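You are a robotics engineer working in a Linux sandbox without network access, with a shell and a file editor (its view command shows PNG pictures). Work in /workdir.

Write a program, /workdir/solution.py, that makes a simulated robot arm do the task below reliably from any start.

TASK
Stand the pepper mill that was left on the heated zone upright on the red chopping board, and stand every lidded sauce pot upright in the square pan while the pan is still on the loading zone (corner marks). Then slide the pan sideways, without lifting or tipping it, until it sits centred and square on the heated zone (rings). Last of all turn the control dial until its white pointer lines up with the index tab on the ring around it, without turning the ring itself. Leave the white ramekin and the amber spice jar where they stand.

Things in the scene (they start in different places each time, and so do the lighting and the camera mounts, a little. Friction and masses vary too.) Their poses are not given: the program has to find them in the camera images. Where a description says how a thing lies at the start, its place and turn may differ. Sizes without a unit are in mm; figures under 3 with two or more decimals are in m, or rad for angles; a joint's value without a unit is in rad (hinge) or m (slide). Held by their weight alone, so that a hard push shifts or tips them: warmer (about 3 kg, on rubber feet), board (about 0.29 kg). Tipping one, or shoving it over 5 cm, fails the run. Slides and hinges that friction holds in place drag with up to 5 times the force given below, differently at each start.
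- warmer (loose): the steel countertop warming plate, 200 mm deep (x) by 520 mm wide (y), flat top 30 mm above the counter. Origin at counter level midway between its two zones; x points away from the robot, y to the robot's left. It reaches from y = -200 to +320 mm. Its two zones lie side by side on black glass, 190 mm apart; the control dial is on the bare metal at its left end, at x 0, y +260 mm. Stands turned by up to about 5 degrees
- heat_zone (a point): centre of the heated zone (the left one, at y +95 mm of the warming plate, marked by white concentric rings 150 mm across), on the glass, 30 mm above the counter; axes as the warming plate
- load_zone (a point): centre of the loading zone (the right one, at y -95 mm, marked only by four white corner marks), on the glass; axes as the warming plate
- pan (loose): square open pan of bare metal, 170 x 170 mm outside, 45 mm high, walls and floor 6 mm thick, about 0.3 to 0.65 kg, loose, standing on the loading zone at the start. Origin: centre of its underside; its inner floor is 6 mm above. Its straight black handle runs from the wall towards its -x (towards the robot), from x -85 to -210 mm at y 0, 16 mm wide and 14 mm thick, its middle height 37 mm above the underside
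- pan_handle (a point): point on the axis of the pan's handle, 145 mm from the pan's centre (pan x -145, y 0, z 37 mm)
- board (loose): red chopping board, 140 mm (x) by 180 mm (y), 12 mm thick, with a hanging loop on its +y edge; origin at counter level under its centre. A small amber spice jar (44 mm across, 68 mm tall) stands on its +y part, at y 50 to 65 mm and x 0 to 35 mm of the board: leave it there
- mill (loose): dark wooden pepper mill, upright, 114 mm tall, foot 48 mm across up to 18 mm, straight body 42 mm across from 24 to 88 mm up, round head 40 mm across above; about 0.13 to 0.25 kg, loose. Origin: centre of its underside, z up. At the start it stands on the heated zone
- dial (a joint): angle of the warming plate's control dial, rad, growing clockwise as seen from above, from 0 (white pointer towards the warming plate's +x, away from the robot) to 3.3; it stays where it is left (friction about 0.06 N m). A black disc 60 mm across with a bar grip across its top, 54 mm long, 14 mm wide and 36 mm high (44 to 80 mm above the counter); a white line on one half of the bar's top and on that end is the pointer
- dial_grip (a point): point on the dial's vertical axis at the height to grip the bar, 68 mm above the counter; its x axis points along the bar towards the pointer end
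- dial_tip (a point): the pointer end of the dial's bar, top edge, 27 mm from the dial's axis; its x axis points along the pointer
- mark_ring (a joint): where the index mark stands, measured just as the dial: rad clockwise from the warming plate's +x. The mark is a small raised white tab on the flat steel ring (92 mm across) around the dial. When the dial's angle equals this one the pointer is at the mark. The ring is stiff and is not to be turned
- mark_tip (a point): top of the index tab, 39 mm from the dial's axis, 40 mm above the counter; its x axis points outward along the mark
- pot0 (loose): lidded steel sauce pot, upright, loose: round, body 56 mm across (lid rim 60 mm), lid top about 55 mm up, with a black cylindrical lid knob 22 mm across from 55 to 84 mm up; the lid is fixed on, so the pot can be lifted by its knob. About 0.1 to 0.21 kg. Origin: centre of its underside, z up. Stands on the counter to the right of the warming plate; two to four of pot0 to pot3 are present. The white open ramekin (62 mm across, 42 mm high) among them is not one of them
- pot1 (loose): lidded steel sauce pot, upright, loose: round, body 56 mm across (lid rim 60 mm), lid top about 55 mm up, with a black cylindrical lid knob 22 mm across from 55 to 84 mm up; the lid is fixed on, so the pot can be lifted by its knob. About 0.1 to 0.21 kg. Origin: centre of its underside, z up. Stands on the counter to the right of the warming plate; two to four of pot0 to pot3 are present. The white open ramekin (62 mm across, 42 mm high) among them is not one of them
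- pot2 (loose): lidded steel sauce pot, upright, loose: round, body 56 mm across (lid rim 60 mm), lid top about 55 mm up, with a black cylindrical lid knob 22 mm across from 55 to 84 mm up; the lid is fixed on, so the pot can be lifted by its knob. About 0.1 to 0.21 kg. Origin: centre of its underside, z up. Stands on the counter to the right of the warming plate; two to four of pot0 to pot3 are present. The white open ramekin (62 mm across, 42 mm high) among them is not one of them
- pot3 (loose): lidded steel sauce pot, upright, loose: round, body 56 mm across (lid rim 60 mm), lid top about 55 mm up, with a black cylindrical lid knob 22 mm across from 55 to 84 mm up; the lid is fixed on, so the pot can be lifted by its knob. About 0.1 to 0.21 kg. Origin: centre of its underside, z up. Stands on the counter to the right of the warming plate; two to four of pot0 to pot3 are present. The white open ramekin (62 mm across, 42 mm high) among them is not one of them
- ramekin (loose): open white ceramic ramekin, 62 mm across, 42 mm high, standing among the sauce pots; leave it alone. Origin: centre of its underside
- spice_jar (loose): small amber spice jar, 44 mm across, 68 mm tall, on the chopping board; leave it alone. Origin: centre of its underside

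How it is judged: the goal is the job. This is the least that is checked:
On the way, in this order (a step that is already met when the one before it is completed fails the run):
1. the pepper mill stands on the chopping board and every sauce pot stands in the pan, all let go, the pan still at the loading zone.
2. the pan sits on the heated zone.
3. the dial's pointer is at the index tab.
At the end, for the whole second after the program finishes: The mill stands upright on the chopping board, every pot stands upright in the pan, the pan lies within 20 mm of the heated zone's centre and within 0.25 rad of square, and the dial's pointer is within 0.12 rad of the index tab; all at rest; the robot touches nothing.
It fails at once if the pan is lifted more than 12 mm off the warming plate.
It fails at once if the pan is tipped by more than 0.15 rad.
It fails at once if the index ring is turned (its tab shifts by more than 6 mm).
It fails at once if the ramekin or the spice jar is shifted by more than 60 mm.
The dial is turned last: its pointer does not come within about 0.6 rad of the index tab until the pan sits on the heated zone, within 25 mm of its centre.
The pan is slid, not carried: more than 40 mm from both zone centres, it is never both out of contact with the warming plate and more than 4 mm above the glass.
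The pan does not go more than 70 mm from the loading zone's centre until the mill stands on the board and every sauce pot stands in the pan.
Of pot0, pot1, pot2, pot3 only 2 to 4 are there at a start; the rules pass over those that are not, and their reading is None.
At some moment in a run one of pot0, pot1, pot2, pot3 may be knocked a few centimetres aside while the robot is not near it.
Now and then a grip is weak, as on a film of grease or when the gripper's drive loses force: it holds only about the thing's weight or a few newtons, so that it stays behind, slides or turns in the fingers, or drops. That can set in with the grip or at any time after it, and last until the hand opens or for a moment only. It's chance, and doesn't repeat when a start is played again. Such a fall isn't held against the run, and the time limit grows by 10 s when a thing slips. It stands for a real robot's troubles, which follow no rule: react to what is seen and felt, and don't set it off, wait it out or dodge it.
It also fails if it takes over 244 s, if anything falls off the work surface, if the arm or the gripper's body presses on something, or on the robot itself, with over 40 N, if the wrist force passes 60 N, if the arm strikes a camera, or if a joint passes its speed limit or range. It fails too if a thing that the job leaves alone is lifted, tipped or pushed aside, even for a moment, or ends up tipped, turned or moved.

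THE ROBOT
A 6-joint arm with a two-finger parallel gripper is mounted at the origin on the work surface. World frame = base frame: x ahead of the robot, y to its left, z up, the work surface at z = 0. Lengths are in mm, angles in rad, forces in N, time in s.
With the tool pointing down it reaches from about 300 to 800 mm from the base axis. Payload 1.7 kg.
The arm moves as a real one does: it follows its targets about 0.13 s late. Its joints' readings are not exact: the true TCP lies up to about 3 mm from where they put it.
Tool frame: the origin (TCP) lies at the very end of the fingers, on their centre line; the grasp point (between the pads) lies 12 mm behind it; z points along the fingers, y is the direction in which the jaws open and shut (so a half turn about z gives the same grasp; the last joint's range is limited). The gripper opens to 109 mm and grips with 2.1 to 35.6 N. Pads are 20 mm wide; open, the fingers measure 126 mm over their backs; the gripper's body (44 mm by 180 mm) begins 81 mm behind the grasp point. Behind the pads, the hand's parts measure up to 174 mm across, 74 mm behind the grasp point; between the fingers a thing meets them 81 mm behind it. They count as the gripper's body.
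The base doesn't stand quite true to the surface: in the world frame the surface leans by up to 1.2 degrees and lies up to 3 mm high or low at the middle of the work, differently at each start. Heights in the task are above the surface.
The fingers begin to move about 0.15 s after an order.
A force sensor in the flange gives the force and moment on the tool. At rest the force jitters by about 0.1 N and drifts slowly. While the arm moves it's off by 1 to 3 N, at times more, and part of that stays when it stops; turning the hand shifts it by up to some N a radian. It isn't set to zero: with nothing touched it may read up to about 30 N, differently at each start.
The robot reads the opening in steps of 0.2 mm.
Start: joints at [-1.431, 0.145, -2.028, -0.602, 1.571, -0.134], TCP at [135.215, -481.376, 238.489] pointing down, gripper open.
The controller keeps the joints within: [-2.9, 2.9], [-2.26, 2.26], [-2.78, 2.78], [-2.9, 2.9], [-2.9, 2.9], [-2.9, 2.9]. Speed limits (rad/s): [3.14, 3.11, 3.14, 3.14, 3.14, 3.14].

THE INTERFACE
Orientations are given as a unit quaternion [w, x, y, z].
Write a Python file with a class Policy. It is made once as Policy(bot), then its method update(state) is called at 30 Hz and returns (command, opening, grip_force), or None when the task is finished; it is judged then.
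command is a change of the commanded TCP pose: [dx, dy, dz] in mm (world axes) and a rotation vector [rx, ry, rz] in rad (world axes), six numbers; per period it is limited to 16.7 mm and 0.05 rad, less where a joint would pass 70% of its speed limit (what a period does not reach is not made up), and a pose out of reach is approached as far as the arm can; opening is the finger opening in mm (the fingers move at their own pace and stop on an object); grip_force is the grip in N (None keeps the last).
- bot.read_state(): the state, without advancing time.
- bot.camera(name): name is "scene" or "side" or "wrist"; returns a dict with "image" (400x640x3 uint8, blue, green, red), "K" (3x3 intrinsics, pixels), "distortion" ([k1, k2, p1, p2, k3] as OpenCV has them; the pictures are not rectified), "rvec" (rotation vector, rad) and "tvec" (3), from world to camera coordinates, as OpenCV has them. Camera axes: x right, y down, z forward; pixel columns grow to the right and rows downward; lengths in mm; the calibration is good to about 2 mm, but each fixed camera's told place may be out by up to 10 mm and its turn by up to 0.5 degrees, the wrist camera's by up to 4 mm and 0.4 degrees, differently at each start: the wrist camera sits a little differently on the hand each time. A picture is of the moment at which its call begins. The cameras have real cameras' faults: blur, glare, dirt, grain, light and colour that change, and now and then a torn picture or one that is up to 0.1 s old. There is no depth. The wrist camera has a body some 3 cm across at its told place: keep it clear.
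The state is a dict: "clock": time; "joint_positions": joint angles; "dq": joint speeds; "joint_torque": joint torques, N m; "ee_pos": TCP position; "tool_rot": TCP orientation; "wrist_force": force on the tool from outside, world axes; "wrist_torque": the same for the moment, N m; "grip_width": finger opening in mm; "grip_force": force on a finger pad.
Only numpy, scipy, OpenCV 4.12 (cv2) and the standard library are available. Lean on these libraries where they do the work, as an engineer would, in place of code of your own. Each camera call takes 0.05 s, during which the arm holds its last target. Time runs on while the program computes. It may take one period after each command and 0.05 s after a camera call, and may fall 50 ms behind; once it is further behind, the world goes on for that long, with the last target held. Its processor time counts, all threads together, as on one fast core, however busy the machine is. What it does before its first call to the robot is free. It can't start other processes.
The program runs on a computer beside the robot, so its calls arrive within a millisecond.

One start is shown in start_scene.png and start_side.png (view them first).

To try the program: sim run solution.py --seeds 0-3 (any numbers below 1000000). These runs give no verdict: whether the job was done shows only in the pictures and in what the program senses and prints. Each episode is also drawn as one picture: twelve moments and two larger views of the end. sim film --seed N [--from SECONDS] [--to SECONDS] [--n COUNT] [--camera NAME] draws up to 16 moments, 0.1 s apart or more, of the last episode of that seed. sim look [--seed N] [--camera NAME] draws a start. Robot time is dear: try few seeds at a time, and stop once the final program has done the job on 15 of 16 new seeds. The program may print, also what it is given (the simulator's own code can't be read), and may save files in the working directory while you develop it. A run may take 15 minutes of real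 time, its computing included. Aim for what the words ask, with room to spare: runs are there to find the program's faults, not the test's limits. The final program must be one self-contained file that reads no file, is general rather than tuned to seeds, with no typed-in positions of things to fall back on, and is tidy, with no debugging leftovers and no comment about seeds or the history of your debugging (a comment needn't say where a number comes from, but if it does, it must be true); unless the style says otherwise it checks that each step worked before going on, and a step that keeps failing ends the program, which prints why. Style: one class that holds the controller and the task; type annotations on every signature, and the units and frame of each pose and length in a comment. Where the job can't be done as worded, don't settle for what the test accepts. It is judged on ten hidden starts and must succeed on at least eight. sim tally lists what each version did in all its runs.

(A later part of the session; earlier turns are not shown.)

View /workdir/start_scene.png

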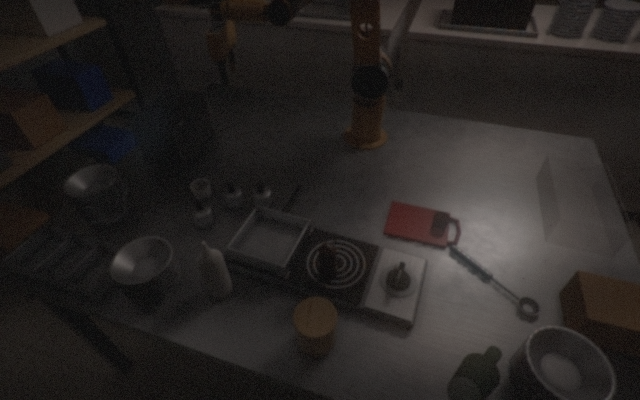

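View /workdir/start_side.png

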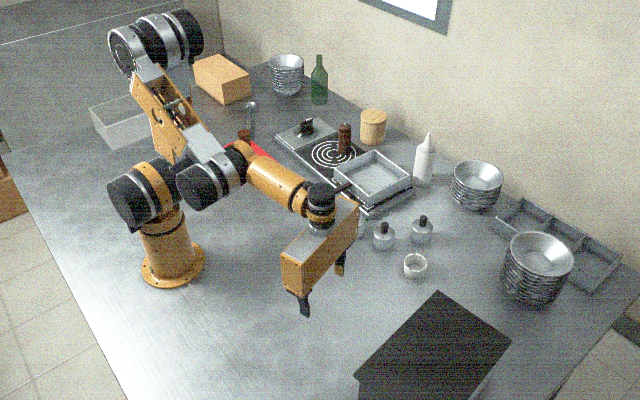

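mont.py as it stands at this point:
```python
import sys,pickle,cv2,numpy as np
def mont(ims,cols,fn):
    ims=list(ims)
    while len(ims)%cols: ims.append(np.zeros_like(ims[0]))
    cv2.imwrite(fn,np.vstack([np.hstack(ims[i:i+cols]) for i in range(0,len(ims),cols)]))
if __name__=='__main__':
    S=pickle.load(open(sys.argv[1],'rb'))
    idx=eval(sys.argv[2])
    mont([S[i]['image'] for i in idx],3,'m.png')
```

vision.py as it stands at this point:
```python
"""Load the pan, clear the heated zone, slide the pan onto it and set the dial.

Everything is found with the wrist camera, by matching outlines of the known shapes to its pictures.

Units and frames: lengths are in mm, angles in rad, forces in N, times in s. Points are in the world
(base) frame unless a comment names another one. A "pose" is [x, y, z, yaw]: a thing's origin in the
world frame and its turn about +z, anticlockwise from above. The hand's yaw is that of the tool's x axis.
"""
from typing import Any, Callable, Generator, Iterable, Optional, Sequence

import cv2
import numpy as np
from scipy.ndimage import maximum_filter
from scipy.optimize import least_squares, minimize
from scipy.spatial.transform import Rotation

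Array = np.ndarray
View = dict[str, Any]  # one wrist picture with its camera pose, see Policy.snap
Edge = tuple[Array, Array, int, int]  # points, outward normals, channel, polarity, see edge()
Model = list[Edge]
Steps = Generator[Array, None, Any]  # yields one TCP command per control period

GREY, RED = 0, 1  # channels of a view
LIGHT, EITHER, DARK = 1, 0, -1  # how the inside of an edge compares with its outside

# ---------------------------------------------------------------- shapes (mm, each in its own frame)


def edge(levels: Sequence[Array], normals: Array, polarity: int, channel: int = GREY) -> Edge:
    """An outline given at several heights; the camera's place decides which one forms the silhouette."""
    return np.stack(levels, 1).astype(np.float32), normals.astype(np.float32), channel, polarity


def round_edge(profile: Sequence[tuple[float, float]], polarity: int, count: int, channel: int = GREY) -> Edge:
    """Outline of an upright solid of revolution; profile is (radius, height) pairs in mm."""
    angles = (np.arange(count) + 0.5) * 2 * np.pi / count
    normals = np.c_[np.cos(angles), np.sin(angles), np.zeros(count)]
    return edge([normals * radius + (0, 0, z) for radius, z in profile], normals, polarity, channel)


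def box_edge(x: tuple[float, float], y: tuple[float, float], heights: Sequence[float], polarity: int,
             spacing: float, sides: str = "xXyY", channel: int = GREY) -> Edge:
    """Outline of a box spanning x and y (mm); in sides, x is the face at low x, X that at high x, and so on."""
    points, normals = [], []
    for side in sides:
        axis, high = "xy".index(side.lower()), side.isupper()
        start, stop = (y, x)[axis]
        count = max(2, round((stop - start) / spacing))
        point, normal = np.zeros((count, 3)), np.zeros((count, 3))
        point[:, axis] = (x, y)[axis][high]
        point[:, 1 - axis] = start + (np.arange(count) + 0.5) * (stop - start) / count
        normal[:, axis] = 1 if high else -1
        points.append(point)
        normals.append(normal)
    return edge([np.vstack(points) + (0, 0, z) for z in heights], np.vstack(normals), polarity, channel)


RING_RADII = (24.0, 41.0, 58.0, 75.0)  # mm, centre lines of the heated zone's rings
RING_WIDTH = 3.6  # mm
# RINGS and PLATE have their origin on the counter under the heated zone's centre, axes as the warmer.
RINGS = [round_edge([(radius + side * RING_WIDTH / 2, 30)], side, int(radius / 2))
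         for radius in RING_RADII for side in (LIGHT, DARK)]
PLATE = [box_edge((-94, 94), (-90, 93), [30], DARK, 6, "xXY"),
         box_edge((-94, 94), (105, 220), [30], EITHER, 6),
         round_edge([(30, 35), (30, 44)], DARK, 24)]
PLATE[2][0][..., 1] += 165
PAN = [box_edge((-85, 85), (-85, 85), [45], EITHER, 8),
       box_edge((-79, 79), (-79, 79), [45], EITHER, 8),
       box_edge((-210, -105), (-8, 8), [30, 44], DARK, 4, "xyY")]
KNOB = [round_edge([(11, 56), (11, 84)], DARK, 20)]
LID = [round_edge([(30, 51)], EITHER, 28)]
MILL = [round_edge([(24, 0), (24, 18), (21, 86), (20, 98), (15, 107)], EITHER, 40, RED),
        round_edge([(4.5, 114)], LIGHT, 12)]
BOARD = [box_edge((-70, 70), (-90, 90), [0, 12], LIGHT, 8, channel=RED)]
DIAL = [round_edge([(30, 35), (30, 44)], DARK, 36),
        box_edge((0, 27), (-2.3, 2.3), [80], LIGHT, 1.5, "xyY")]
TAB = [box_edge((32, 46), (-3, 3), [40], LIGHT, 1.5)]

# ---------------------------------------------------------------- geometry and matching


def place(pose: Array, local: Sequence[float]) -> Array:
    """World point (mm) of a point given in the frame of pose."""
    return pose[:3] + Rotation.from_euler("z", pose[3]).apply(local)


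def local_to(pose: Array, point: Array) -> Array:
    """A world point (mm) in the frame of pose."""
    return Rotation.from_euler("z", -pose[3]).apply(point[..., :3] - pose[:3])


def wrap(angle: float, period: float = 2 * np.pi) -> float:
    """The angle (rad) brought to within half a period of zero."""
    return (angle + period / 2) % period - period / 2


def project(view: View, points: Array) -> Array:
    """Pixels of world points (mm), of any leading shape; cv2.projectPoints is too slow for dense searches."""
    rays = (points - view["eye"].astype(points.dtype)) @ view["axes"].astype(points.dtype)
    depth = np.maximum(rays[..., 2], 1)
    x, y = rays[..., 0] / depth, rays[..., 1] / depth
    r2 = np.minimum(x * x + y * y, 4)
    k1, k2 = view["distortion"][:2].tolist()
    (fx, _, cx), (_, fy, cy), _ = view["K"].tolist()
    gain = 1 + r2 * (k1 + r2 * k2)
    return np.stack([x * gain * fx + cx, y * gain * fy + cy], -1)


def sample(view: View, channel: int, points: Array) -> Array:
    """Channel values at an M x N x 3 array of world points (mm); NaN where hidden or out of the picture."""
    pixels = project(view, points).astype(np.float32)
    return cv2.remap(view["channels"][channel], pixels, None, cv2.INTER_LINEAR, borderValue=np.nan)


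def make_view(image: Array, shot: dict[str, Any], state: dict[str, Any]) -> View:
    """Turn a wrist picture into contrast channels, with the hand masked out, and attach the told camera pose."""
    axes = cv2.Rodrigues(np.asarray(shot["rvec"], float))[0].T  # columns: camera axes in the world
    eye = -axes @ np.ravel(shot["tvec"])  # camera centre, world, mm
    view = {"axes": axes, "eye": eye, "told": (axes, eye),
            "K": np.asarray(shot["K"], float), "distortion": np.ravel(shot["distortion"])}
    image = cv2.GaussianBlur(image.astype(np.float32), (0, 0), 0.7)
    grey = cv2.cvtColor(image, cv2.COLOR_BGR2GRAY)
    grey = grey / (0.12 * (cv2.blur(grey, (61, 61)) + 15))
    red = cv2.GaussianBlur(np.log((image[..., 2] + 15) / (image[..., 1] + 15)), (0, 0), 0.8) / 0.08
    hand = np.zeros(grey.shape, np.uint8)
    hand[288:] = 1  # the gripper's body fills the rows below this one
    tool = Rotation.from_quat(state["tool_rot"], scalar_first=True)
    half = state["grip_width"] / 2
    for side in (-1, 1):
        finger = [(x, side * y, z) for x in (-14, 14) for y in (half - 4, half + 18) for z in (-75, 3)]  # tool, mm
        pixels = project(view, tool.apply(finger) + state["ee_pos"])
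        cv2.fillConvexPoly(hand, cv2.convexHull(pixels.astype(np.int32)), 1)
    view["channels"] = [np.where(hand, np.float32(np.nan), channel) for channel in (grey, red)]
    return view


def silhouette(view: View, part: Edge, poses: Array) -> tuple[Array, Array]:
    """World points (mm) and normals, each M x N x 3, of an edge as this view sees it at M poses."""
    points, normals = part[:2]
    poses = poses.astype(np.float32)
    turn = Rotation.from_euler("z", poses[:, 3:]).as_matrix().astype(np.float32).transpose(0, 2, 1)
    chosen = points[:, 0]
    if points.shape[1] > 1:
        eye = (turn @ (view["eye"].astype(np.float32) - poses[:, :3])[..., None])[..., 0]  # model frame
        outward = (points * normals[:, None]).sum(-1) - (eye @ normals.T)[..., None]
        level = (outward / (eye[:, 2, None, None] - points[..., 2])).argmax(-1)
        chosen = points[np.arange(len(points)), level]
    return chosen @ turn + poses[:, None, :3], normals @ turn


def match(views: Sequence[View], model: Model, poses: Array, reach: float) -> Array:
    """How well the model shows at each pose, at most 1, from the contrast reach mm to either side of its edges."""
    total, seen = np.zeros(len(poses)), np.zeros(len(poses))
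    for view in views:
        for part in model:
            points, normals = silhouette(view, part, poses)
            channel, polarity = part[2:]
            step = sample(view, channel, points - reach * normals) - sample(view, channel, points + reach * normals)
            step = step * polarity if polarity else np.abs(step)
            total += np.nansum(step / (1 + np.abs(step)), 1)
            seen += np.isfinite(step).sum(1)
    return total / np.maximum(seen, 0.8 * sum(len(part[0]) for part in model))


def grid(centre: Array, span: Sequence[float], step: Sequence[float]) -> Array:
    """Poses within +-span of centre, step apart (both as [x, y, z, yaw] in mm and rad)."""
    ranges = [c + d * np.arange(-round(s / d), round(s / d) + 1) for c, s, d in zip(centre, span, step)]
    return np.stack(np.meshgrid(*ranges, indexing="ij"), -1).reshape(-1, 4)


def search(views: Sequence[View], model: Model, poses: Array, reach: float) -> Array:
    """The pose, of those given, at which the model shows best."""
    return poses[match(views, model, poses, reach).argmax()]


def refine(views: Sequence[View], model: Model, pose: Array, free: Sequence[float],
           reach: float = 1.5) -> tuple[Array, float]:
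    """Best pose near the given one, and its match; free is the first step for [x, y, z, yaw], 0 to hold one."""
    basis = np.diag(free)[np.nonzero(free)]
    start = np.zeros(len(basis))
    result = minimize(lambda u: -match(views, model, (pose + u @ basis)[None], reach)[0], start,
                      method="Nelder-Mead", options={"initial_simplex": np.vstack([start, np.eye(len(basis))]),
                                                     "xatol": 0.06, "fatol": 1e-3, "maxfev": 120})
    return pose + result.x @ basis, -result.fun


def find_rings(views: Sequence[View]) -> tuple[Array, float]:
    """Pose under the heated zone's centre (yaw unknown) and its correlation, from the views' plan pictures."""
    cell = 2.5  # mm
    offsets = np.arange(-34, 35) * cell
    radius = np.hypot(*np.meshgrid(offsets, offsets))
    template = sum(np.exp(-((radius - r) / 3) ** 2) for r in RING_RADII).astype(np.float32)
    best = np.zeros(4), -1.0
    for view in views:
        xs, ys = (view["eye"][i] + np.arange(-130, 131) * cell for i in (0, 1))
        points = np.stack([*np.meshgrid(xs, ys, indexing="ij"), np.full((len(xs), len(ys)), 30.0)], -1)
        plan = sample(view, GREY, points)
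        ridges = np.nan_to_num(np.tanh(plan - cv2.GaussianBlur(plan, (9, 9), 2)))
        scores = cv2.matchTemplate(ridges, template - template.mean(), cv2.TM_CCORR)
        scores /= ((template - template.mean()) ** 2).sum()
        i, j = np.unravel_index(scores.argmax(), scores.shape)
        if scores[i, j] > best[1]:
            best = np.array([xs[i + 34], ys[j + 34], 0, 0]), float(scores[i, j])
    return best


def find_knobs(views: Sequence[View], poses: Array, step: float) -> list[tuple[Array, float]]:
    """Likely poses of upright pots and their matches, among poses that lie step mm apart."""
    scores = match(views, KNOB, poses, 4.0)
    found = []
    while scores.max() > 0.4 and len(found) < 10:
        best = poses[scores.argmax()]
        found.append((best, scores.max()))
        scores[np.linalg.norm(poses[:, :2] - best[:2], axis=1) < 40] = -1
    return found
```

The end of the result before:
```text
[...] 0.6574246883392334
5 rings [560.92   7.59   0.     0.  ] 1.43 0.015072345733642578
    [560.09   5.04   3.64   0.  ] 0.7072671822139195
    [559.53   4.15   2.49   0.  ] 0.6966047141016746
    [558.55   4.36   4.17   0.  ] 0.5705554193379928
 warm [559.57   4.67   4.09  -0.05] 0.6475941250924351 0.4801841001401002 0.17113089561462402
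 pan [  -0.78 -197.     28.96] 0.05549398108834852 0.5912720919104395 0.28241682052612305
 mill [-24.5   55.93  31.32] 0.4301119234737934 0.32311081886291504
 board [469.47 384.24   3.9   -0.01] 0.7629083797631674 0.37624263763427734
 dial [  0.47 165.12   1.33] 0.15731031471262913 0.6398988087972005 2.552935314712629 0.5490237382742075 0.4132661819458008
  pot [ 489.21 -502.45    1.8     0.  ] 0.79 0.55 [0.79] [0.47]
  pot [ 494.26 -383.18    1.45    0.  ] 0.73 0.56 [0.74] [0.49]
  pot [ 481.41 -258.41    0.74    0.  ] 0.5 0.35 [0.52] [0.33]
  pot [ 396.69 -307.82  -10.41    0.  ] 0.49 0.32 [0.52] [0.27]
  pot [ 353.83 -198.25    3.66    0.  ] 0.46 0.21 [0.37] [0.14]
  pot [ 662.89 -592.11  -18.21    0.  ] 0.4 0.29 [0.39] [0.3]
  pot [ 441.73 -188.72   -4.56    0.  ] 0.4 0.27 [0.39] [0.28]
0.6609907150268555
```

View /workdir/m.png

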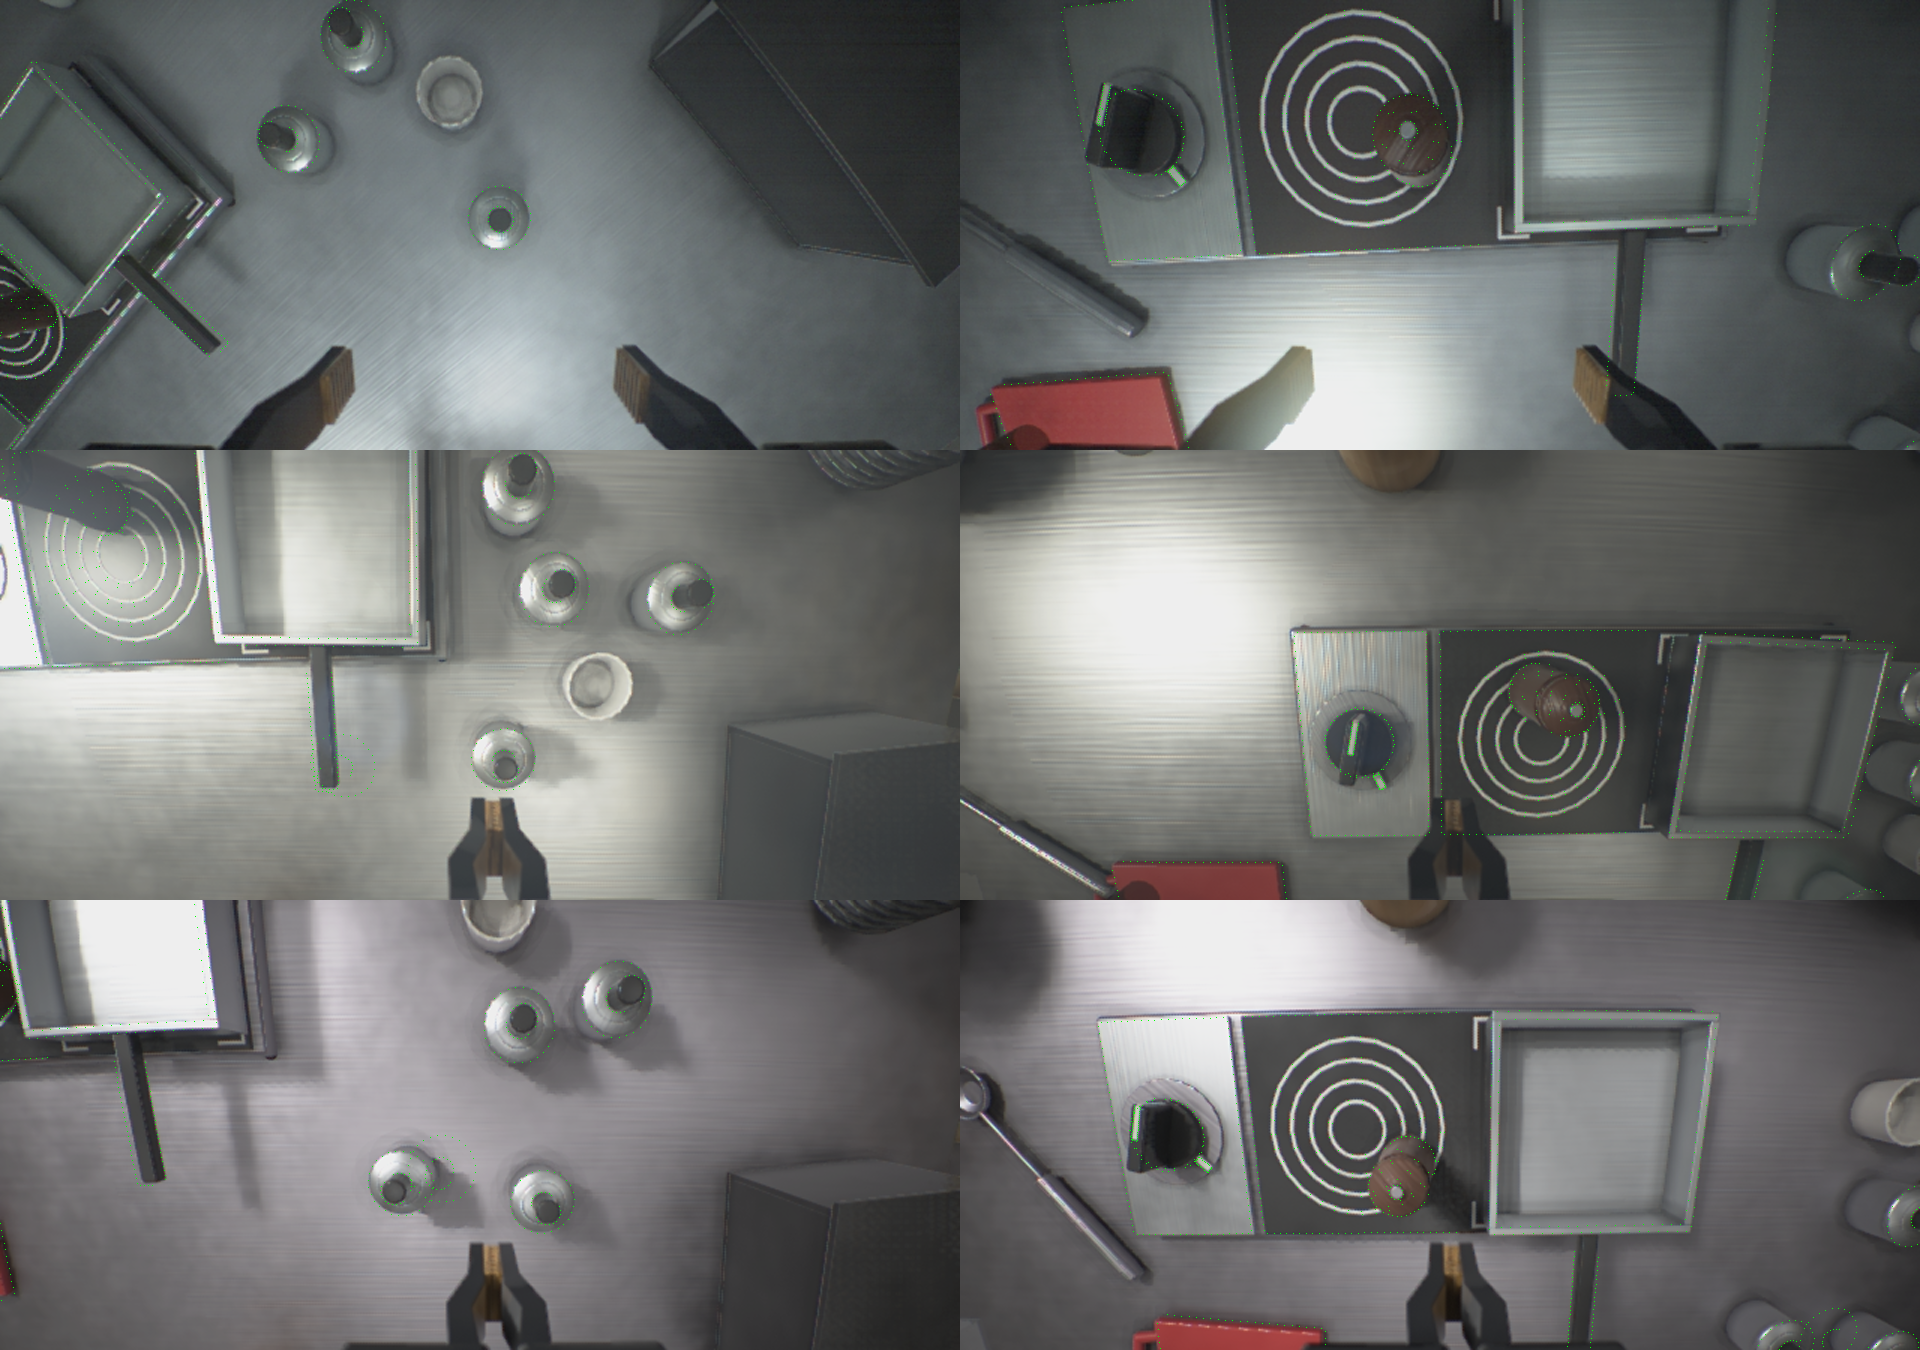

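```bash
cd /workdir; python3 - <<'E'
s=open('vision.py').read()
s=s[:s.index("def find_knobs")]
s=s.replace("from scipy.ndimage import maximum_filter\n","").replace("Generator, Iterable, Optional","Generator, Optional")
s=s.replace('''def round_edge(profile: Sequence[tuple[float, float]], polarity: int, count: int, channel: int = GREY) -> Edge:
    """Outline of an upright solid of revolution; profile is (radius, height) pairs in mm."""''','''def round_edge(profile: Sequence[tuple[float, float]], polarity: int, count: int, channel: int = GREY,
               y: float = 0.0) -> Edge:
    """Outline of an upright solid of revolution standing at (0, y); profile is (radius, height) pairs; all mm."""''')
s=s.replace("normals * radius + (0, 0, z)","normals * radius + (0, y, z)").replace("DARK, 24)]\nPLATE[2][0][..., 1] += 165","DARK, 24, y=165)]")
s+='''def find_pots(views: Sequence[View], poses: Array) -> list[Array]:
    """Poses of the upright pots that stand at, or within a few mm of, any of the given poses."""
    scores = match(views, KNOB, poses, 4.0)
    pots = []
    for _ in range(8):
        if scores.max() < 0.48:
            break
        pose = refine(views, KNOB + LID, poses[scores.argmax()], (2, 2, 3 * (len(views) > 1), 0))[0]
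        scores[np.linalg.norm(poses[:, :2] - poses[scores.argmax(), :2], axis=1) < 45] = -1
        if match(views, KNOB, pose[None], 3.0)[0] > 0.6 and match(views, LID, pose[None], 1.5)[0] > 0.25:
            pots.append(pose)
    return pots


def distance(a: Array, b: Array) -> float:
    """Horizontal distance (mm) between two points or poses."""
    return float(np.hypot(*(a[:2] - b[:2])))


def pointing_down(yaw: float) -> Rotation:
    """Tool orientation in the world with the fingers straight down and the tool's x axis at yaw (rad)."""
    return Rotation.from_euler("xz", [np.pi, yaw])


# ---------------------------------------------------------------- the task

RATE = 30  # control periods per second
HOLD = np.zeros(6)  # the command that keeps the target
FULL_OPEN = 109.0  # mm
CAMERA_AHEAD = 66.0  # mm, wrist camera from the TCP along the tool's x axis
TRAVEL_HEIGHT = 175.0  # mm, TCP above the counter: clears the mill standing on the warmer
GLASS = 30.0  # mm, warmer's top above the counter
PAN_FLOOR = 6.0  # mm above the pan's underside
BOARD_TOP = 12.0  # mm above the counter
ZONE_GAP = 190.0  # mm from the loading zone to the heated zone, along the warmer's y
DIAL_OFFSET = 165.0  # mm from the heated zone to the dial, along the warmer's y
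MILL_SPOT = (0.0, -35.0, BOARD_TOP)  # mm, board frame: the half without the jar
SLOTS = [(37, 37), (-37, 37), (37, -37), (-37, -37)]  # mm, pan frame: places for the pots, far row first
POT_GRIP = 60.0  # mm, TCP above a pot's underside when gripping its knob
MILL_GRIP = 54.0  # mm, TCP above the mill's underside when gripping its body
DIAL_GRIP = 56.0  # mm, TCP above the counter when gripping the dial's bar
PUSH_HEIGHT = 22.0  # mm, TCP above the glass when pushing the pan
PUSH_REACH = 95.0  # mm, pan's centre to the TCP when the fingers' edges touch its wall
TRIES = 4


class Policy:
    """Runs the task as one generator of TCP commands, which update() advances once per period."""

    def __init__(self, bot: Any) -> None:
        self.bot = bot
        self.state = bot.read_state()
        self.opening = FULL_OPEN  # mm, commanded
        self.grip = 20.0  # N, commanded
        self.mount = np.zeros(6)  # camera frame: correction of the told camera place (mm) and turn (rad)
        self.counter_points: list[Array] = []  # world, mm: measured points of the counter
        self.plane = np.zeros(3)  # counter height in mm = plane . (1, x, y)
        self.zone = np.zeros(4)  # pose on the counter under the heated zone's centre, axes as the warmer
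        self.pan = np.zeros(4)  # pose
        self.board = np.zeros(4)  # pose
        self.mill = np.zeros(4)  # pose
        self.waiting: list[Array] = []  # poses of the pots on the counter
        self.loaded: list[Array] = []  # poses of the pots in the pan
        self.pot_count = 0
        self.steps = self.task()

    def update(self, state: dict[str, Any]) -> Optional[tuple[Array, float, float]]:
        self.state = state
        try:
            return next(self.steps), self.opening, self.grip
        except StopIteration:
            return None

    def task(self) -> Steps:
        try:
            yield from self.survey()
            yield from self.move_mill()
            yield from self.load_pots()
            yield from self.slide_pan()
            yield from self.set_dial()
            self.say("done")
        except RuntimeError as reason:
            self.say(f"giving up: {reason}")
            yield from self.set_fingers(min(self.state["grip_width"] + 20, FULL_OPEN))
        yield from self.rise()

    def say(self, text: str) -> None:
        print(f"{self.state['clock']:6.1f} s  {text}")

    # ------------------------------------------------------------ motion

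    def tcp(self) -> Array:
        """Measured TCP position, world, mm."""
        return np.array(self.state["ee_pos"], float)

    def tool(self) -> Rotation:
        """Measured tool orientation in the world."""
        return Rotation.from_quat(self.state["tool_rot"], scalar_first=True)

    def force(self) -> Array:
        """Wrist force, world axes, N, not zeroed."""
        return np.array(self.state["wrist_force"], float)

    def wait(self, seconds: float) -> Steps:
        for _ in range(round(seconds * RATE)):
            yield HOLD

    def settle(self) -> Steps:
        """Hold until the arm has caught up with its target."""
        yield from self.wait(0.2)
        for _ in range(RATE // 2):
            if np.abs(self.state["dq"]).max() < 0.015:
                break
            yield HOLD

    def tare(self) -> Steps:
        """Return the wrist force (world axes, N) at rest."""
        readings = []
        for _ in range(4):
            yield HOLD
            readings.append(self.force())
        return np.mean(readings, 0)

    def move(self, target: Array, turn: Optional[Rotation] = None, speed: float = 350.0,
             stop: Optional[Callable[[], bool]] = None) -> Steps:
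        """Move the TCP straight to target (world, mm), peaking at speed (mm/s); return False if stop() cut it short."""
        start = self.tcp()
        change = np.r_[target[:3] - start, np.zeros(3) if turn is None else (turn * self.tool().inv()).as_rotvec()]
        length = np.linalg.norm(change[:3])
        ramp = min(0.35, 0.1 + speed / 600)
        cruise = max(length / speed, np.linalg.norm(change[3:]) / 1.2, ramp)
        shares = np.convolve(np.ones(round(cruise * RATE)), np.hanning(round(ramp * RATE) + 2)[1:-1])
        sent = np.zeros(6)
        for share in np.r_[shares / shares.sum(), np.zeros(4)]:
            if stop is not None and stop():
                yield np.r_[self.tcp() - start - sent[:3], 0, 0, 0]  # take back what the arm still lags behind
                yield from self.settle()
                return False
            sent += change * share
            yield change * share
        yield from self.wait(0.1)
        yield from self.settle() if np.abs(self.state["dq"]).max() > 0.015 else ()
        return True

    def rise(self, height: float = TRAVEL_HEIGHT) -> Steps:
        """Go straight up until the TCP is at least height (mm) above the counter."""
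        above = self.on_counter(self.tcp(), height)
        if above[2] > self.tcp()[2] + 5:
            yield from self.move(above)

    def travel(self, target: Array, yaw: float) -> Steps:
        """Bring the empty hand to target (world, mm) and yaw (rad), keeping above everything on the way."""
        turn = pointing_down(yaw)
        if distance(target, self.tcp()) > 10:
            yield from self.rise()
        above = np.r_[target[:2], max(target[2], self.on_counter(target, TRAVEL_HEIGHT)[2])]
        half_way = (turn * self.tool().inv()).magnitude() > 2.5
        if half_way:  # a large turn goes through yaw 0, in the middle of the last joint's range
            yield from self.move(above, pointing_down(0))
        yield from self.move(above, turn)
        for _ in range(3):
            if np.linalg.norm(target[:3] - self.tcp()) < 2.5:
                return
            yield from self.move(target, turn, 200)
        if np.linalg.norm(target[:3] - self.tcp()) > 6:
            raise RuntimeError(f"cannot reach {np.round(target[:3])}")

    def guarded(self, target: Array, speed: float, limit: float) -> Steps:
        """Move towards target (world, mm); return False if a force of limit (N) against the motion stopped it."""
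        rest = yield from self.tare()
        ahead = target[:3] - self.tcp()
        ahead /= max(np.linalg.norm(ahead), 1e-6)
        return (yield from self.move(target, speed=speed, stop=lambda: (rest - self.force()) @ ahead > limit))

    def set_fingers(self, opening: float, grip: Optional[float] = None) -> Steps:
        """Order an opening (mm) and grip (N), and wait until the fingers have stopped."""
        self.opening, self.grip = opening, grip or self.grip
        yield from self.wait(0.3)
        for _ in range(RATE):
            before = self.state["grip_width"]
            yield from self.wait(0.1)
            if abs(self.state["grip_width"] - before) < 0.3:
                break

    # ------------------------------------------------------------ seeing

    def on_counter(self, point: Array, height: float = 0.0) -> Array:
        """The world point (mm) that lies height mm above the counter at the x and y of point."""
        return np.array([point[0], point[1], self.plane @ (1, point[0], point[1]) + height])

    def standing(self, poses: Array, height: float = 0.0) -> Array:
        """The poses, set height mm above the counter."""
        poses = poses.copy()
        poses[..., 2] = self.plane[0] + poses[..., :2] @ self.plane[1:] + height
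        return poses

    def fit_counter(self, points: Sequence[Array]) -> None:
        """Add measured counter points (world, mm) and refit its plane, with a weak pull towards level."""
        self.counter_points += [point[:3] for point in points]
        x, y, z = np.transpose(self.counter_points)
        rows = np.vstack([np.c_[np.ones_like(x), x, y], [(0, 100, 0), (0, 0, 100)]])
        self.plane = np.linalg.lstsq(rows, np.r_[z, 0, 0], rcond=None)[0]

    def corrected(self, view: View, mount: Array) -> View:
        """The view with its told camera pose corrected by mount (camera frame, mm and rad)."""
        axes, eye = view["told"]
        return {**view, "axes": axes @ Rotation.from_rotvec(mount[3:]).as_matrix(), "eye": eye + axes @ mount[:3]}

    def snap(self) -> Steps:
        """Return a view from where the hand rests; the median of three pictures removes grain and tears."""
        yield from self.wait(0.1)
        shots = [self.bot.camera("wrist") for _ in range(3)]
        image = np.median([shot["image"] for shot in shots], axis=0)
        view = self.corrected(make_view(image, shots[-1], self.state), self.mount)
        yield HOLD
        return view

    def look(self, point: Array, height: float, shift: Sequence[float] = (0, 0), yaw: float = 0.0) -> Steps:
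        """Return a view with the camera over point + shift (world, mm) and the TCP height mm above the counter."""
        hand = point[:2] + shift - CAMERA_AHEAD * np.array([np.cos(yaw), np.sin(yaw)])
        hand *= np.clip(np.hypot(*hand), 320, 740) / np.hypot(*hand)
        yield from self.travel(self.on_counter(hand, height), yaw)
        return (yield from self.snap())

    def calibrate(self, views: Sequence[View]) -> None:
        """Find the camera's mounting error from views of the rings taken at several turns of the hand."""
        sightings = []
        for view in views:
            guess = search([view], RINGS, grid(self.zone, (10, 10, 8, 0), (2, 2, 8, 1)), 2.0)
            pose, score = refine([view], RINGS, guess, (1, 1, 3, 0))
            if score > 0.45:
                centre = pose[:3] + (0, 0, GLASS)
                sightings.append((view, project(view, centre), np.linalg.norm(centre - view["eye"])))
        if len(sightings) < 3:
            raise RuntimeError("the heated zone's rings are not clear enough to calibrate on")

        def misfit(unknown: Array) -> Array:
            errors = [unknown[:3] / 2.5, unknown[3:6] / 0.004]
            for seen, pixel, depth in sightings:
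                seen = self.corrected(seen, unknown[:6])
                errors += [(project(seen, unknown[6:]) - pixel) / 0.4,
                           [(np.linalg.norm(unknown[6:] - seen["eye"]) - depth) / 3]]
            return np.concatenate(errors)

        start = np.r_[self.mount, self.zone[:3] + (0, 0, GLASS)]
        solution = least_squares(misfit, start, loss="soft_l1", x_scale="jac").x
        self.mount, self.zone[:3] = solution[:6], solution[6:] - (0, 0, GLASS)

    def locate_pan(self, views: Sequence[View], guess: Array) -> None:
        """Update the pan's pose, which lies within about 25 mm of guess (a pose)."""
        poses = self.standing(grid(guess, (27, 27, 0, 0.18), (3, 3, 1, 0.03)), GLASS)
        pose, score = refine(views, PAN, search(views, PAN, poses, 2.5), (2, 2, 2 * (len(views) > 1), 0.02))
        if score < 0.4:
            raise RuntimeError("cannot find the pan")
        self.pan = self.standing(pose, GLASS)

    def counter_spots(self, centre: Array, span: float) -> Array:
        """Poses within span mm of centre (world, mm) at which a pot could stand on the counter within reach."""
        poses = self.standing(grid(np.r_[centre[:2], 0, 0], (span, span, 0, 0), (4, 4, 1, 1)))
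        x, y, _ = local_to(self.zone, poses).T
        radius = np.hypot(poses[:, 0], poses[:, 1])
        return poses[((np.abs(x) > 120) | (y < -315)) & (radius > 280) & (radius < 800)]

    def pot_area(self) -> Array:
        """Middle (world, mm) of the counter to the right of the warmer."""
        return place(self.zone, (-120, -440, 0))

    # ------------------------------------------------------------ steps of the task

    def survey(self) -> Steps:
        """Sweep the camera over the arm's reach, calibrate it, and find everything."""
        self.opening = 0.0
        sweep = []
        for bearing in (-0.85, -0.45, 0.0, 0.45, 0.8):
            yield from self.travel(np.array([500 * np.cos(bearing), 500 * np.sin(bearing), 280]), bearing / 2)
            sweep.append((yield from self.snap()))
        self.zone, score = find_rings(sweep)
        if score < 0.6:
            raise RuntimeError("cannot find the heated zone")
        close = []
        for height, shift, yaw in ((190, (0, 0), -1.4), (240, (-30, 90), 0), (190, (0, 0), 1.4), (240, (-30, -130), 0)):
            close.append((yield from self.look(self.zone, height, shift, yaw)))
        self.calibrate(close + sweep[1:4])
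        sweep, close = ([self.corrected(view, self.mount) for view in views] for views in (sweep, close))
        self.zone = search(close, PLATE, grid(self.zone, (0, 0, 0, 0.2), (1, 1, 1, 0.01)), 2.0)
        self.zone = refine(close, PLATE, self.zone, (0, 0, 0, 0.01))[0]
        self.fit_counter([self.zone])
        self.locate_pan([close[3], sweep[2]], np.r_[place(self.zone, (0, -ZONE_GAP, 0)), self.zone[3]])
        self.waiting = find_pots(sweep[:3], self.counter_spots(self.pot_area(), 300))
        self.pot_count = len(self.waiting)

        poses = self.standing(grid(np.array([425.0, 250, 0, 0]), (275, 400, 0, 0.45), (16, 16, 1, 0.15)))
        self.board = refine(sweep[3:], BOARD, search(sweep[3:], BOARD, poses, 12.0), (6, 6, 0, 0.06), 6.0)[0]
        self.board, score = refine(sweep[3:], BOARD, self.board, (2, 2, 3, 0.02), 2.0)
        if score < 0.45:
            raise RuntimeError("cannot find the chopping board")
        self.fit_counter([self.board, *self.waiting])
        poses = self.standing(grid(self.zone, (84, 84, 0, 0), (3, 3, 1, 1)), GLASS)
        self.mill = search(close, MILL, poses, 3.0)
        self.say(f"warmer, pan, board and {self.pot_count} pots found")

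    def transfer(self, pose: Array, grip_height: float, width: float, route: Sequence[Array], rest: Array) -> Steps:
        """Carry the thing at pose along route to stand at rest; return whether it arrived in the hand.

        route and rest are world points (mm) for its underside; it is width mm across, grip_height mm up.
        """
        lift = np.array([0, 0, grip_height])
        self.opening = width + 24
        yield from self.travel(pose[:3] + lift + (0, 0, 75), 0.0)
        if not (yield from self.guarded(pose[:3] + lift, 70, 6.0)):
            self.say("the fingers met something on the way down")
            return False
        yield from self.set_fingers(0.0, 30.0)
        held = self.state["grip_width"]

        def lost() -> bool:
            return abs(self.state["grip_width"] - held) > 1.5

        arrived = abs(held - width) < 4
        for point in [np.r_[pose[:2], route[0][2]], *route, rest + (0, 0, 7)]:
            if arrived:
                arrived = yield from self.move(point + lift, speed=140, stop=lost)
        if arrived:
            yield from self.guarded(rest + lift - (0, 0, 7), 12, 3.0)
        else:
            self.say("the grip failed")
        yield from self.set_fingers(width + 20)
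        yield from self.rise()
        return arrived

    def locate_mill(self, guess: Array, span: float) -> Steps:
        """Return the pose of the mill if it stands within span mm of the pose guess, else None."""
        for shift in ((0, 0), (-30, 40)):
            view = yield from self.look(guess, TRAVEL_HEIGHT + 10, shift)
            pose = search([view], MILL, grid(guess, (span, span, 0, 0), (2, 2, 1, 1)), 2.5)
            pose, score = refine([view], MILL, pose, (1.5, 1.5, 0, 0))
            if score > 0.4:
                return pose
        return None

    def move_mill(self) -> Steps:
        rest = self.on_counter(place(self.board, MILL_SPOT), BOARD_TOP)
        for _ in range(TRIES):
            mill = yield from self.locate_mill(self.mill, 20)
            if mill is None:
                raise RuntimeError("cannot find the mill standing")
            off_warmer = place(self.zone, (-135, local_to(self.zone, mill)[1], 0))
            route = [self.on_counter(point, GLASS + 12) for point in (off_warmer, rest)]
            arrived = yield from self.transfer(mill, MILL_GRIP, 42, route, rest)
            self.mill = np.r_[rest, 0] if arrived else mill
            if arrived and (yield from self.locate_mill(self.mill, 20)) is not None:
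                self.say("the mill stands on the board")
                return
        raise RuntimeError("could not stand the mill on the board")

    def inspect_pan(self, guess: Array) -> Steps:
        """Update the pan's pose, which is near the pose guess, and the list of pots standing in it."""
        views = []
        for shift in ((-25, 30), (-25, -30)):
            views.append((yield from self.look(guess, 195, shift)))
        self.locate_pan(views, guess)
        spots = grid(np.r_[self.pan[:2], 0, 0], (64, 64, 0, 0), (3, 3, 1, 1))
        self.loaded = find_pots(views, self.standing(spots, GLASS + PAN_FLOOR))

    def load_pots(self) -> Steps:
        for _ in range(12):
            yield from self.inspect_pan(self.pan)
            if len(self.loaded) >= self.pot_count:
                self.say(f"{len(self.loaded)} pots stand in the pan")
                return
            slots = [self.on_counter(place(self.pan, (*slot, 0)), GLASS + PAN_FLOOR) for slot in SLOTS]
            rest = next(slot for slot in slots if all(distance(slot, pot) > 64 for pot in self.loaded))
            view = yield from self.look(self.pot_area(), 280)
            self.waiting = find_pots([view], self.counter_spots(self.pot_area(), 300))
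            if not self.waiting:
                raise RuntimeError("a pot is missing")
            pot = min(self.waiting, key=lambda pot: distance(pot, self.pan))
            view = yield from self.look(pot, TRAVEL_HEIGHT)
            near = find_pots([view], self.counter_spots(pot, 40))
            if not near:
                continue
            pot = min(near, key=lambda other: distance(other, pot))
            beside = place(self.pan, (local_to(self.pan, rest)[0], -125, 0))
            route = [self.on_counter(point, 100) for point in (beside, rest)]
            yield from self.transfer(pot, POT_GRIP, 22, route, rest)
        raise RuntimeError("could not load all the pots")

    def slide_pan(self) -> Steps:
        """Push the pan by its wall with both open fingers: two contacts keep it square."""
        for _ in range(TRIES):
            error = local_to(self.zone, self.pan)[:2]
            if np.hypot(*error) < 8 and abs(self.pan[3] - self.zone[3]) < 0.08:
                self.say("the pan sits on the heated zone")
                return
            side = np.sign(error[1])
            self.opening = FULL_OPEN
            yaw = -side * np.pi / 2
            height = GLASS + PUSH_HEIGHT
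            start = self.on_counter(place(self.pan, (0, side * (PUSH_REACH + 12), 0)), height)
            yield from self.travel(start + (0, 0, 60), self.pan[3] + yaw)
            if not (yield from self.guarded(start, 50, 5.0)):
                continue
            yield from self.move(self.on_counter(place(self.pan, (0, side * (PUSH_REACH - 2), 0)), height), speed=20)
            rest = self.force()
            end = self.on_counter(place(self.zone, (0, side * PUSH_REACH, 0)), height)
            yield from self.move(end, pointing_down(self.zone[3] + yaw), 45,
                                 lambda: np.linalg.norm(self.force() - rest) > 30)
            reached = np.r_[self.tcp() - Rotation.from_euler("z", self.zone[3]).apply((0, side * PUSH_REACH, 0)), self.zone[3]]
            yield from self.move(place(reached, (0, side * (PUSH_REACH + 12), 0)), speed=60)
            yield from self.inspect_pan(reached)
        raise RuntimeError("could not centre the pan on the heated zone")

    def read_dial(self) -> Steps:
        """Return the dial's pose (x axis along the pointer) and the clockwise turn (rad) that brings it to the tab."""
        guess = self.standing(np.r_[place(self.zone, (0, DIAL_OFFSET, 0)), 0])
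        views = []
        for shift in ((-25, -20), (0, 25)):
            views.append((yield from self.look(guess, TRAVEL_HEIGHT, shift)))
        dial = search(views, DIAL, grid(guess, (6, 6, 0, np.pi), (2, 2, 1, 0.08)), 2.0)
        dial, dial_score = refine(views, DIAL, dial, (1, 1, 1, 0.04))
        tab = search(views, TAB, grid(dial, (0, 0, 0, np.pi), (1, 1, 1, 0.02)), 2.0)
        tab, tab_score = refine(views, TAB, tab, (0, 0, 0, 0.02))
        middle = self.zone[3] - 1.65  # yaw of the pointer half way along its travel
        return self.standing(dial), wrap(dial[3] - middle) - wrap(tab[3] - middle)

    def twist(self, angle: float) -> Steps:
        """Turn the hand by angle (rad) about the vertical, yielding sideways to the force on it."""
        rest = yield from self.tare()
        yield from self.set_fingers(0.0, 35.0)
        shares = np.convolve(np.ones(max(1, round(abs(angle) / 0.6 * RATE))), np.hanning(10))
        for share in np.r_[np.zeros(6), shares / shares.sum(), np.zeros(8)]:
            push = (self.force() - rest)[:2]
            size = np.linalg.norm(push)
            if size > 35:
                break
            yield np.r_[push * max(0, 1 - 4 / max(size, 1e-6)) * 0.01, 0, 0, 0, angle * share]

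    def set_dial(self) -> Steps:
        for _ in range(8):
            dial, error = yield from self.read_dial()
            if abs(error) < 0.04:
                self.say("the pointer is at the tab")
                return
            stroke = error / np.ceil(abs(error) / 1.5)
            yaw = wrap(dial[3] - stroke / 2, np.pi) + stroke / 2
            self.opening = 40.0
            yield from self.travel(dial[:3] + (0, 0, DIAL_GRIP + 45), yaw)
            if (yield from self.guarded(dial[:3] + (0, 0, DIAL_GRIP), 50, 5.0)):
                yield from self.twist(-stroke)
                yield from self.set_fingers(40.0)
        raise RuntimeError("could not set the dial")
'''
open('solution.py','w').write(s)
E
cat > devtail.py <<'E'

import pickle as _pk, time as _tm, traceback as _tb
np.set_printoptions(precision=2,suppress=True,linewidth=200)
_P=Policy; _refine=refine; _mv=make_view; _LOG={'views':[],'fits':[],'st':[]}; _cur=[None]
_N={id(globals()[n]):n for n in ('RINGS','PLATE','PAN','MILL','BOARD','DIAL','TAB')}
def make_view(image,shot,state):
    v=_mv(image,shot,state); v['id']=len(_LOG['views'])
    _LOG['views'].append((image.astype('u1'),{k:shot[k] for k in shot if k!='image'},state)); return v
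def refine(views,model,pose,free,reach=1.5):
    p,s=_refine(views,model,pose,free,reach); n=_N.get(id(model),'POT' if model[0] is KNOB[0] else 'OTHER')
    ex=(match(views,KNOB,p[None],3.)[0],match(views,LID,p[None],1.5)[0]) if n=='POT' else ()
    _LOG['fits'].append((_cur[0].state['clock'],n,[v['id'] for v in views],p,s,ex)); return p,s
class Policy(_P):
    def update(s,state):
        _cur[0]=s
        try: r=_P.update(s,state)
        except Exception: print(_tb.format_exc()); r=None
        _LOG['st'].append(np.r_[state['clock'],state['ee_pos'],state['wrist_force'],state['wrist_torque'],state['grip_width'],state['grip_force'],s.opening,state['joint_positions']])
        if r is None:
            _LOG.update(mount=s.mount,plane=s.plane,zone=s.zone,pan=s.pan,board=s.board,loaded=s.loaded)
            print('mount',s.mount*[1,1,1,1e3,1e3,1e3],'plane',s.plane*[1,1e3,1e3],'pan',local_to(s.zone,s.pan),round(s.pan[3]-s.zone[3],3))
            _pk.dump(_LOG,open('data/run_%d_%d.pkl'%(round(s.zone[0]),round(s.zone[1])),'wb')); print('log',round(s.zone[0]),round(s.zone[1]))
        return r
E
cat > dev.sh <<'E'
cat solution.py devtail.py > dev.py; sim run dev.py --seeds $1
E
cat > show.py <<'E'
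import pickle,sys,numpy as np
np.set_printoptions(precision=2,suppress=True,linewidth=200)
L=pickle.load(open(f'data/run_{sys.argv[1]}.pkl','rb'))
if sys.argv[2]=='f':
    for t,n,i,p,s,ex in L['fits']: print(round(t,1),n,i,p,round(s,2),np.array(ex),'dz',round(p[2]-L['plane']@(1,p[0],p[1]),1))
elif sys.argv[2]=='v':
    from mont import mont
    mont([L['views'][i][0] for i in eval(sys.argv[3])],3,'m.png')
else:
    S=np.array(L['st']); a,b=map(float,sys.argv[2:4]); k=int(sys.argv[4]) if len(sys.argv)>4 else 1
    print(*S[(S[:,0]>a)&(S[:,0]<b)][::k,:13],sep='\n')
E
time bash dev.sh 1; python3 -c "import matplotlib"
```

```text
seed 1: ran (77.13 s, 1.43 s of it while the program computed)
  peaks (forces smoothed over 0.04 s; joint_speed as a share of its limit): {'wrist_N': 5.49, 'joint_speed': 0.45}
  printed:
      16.4 s  warmer, pan, board and 3 pots found
      32.2 s  the mill stands on the board
      75.2 s  giving up: a pot is missing
    mount [ 0.38 -3.52 -0.51  0.88  1.69 -2.42] plane [ 2.21 -8.59 -0.44] pan [   3.46 -192.06   29.68] 0.005
    log 642 131
seed 1 drawn, picture: /workdir/pics/film_8_1.png
1 run

real	0m48.464s
user	0m0.020s
sys	0m0.010s
Traceback (most recent call last):
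  File "<string>", line 1, in <module>
    import matplotlib
ModuleNotFoundError: No module named 'matplotlib'
```

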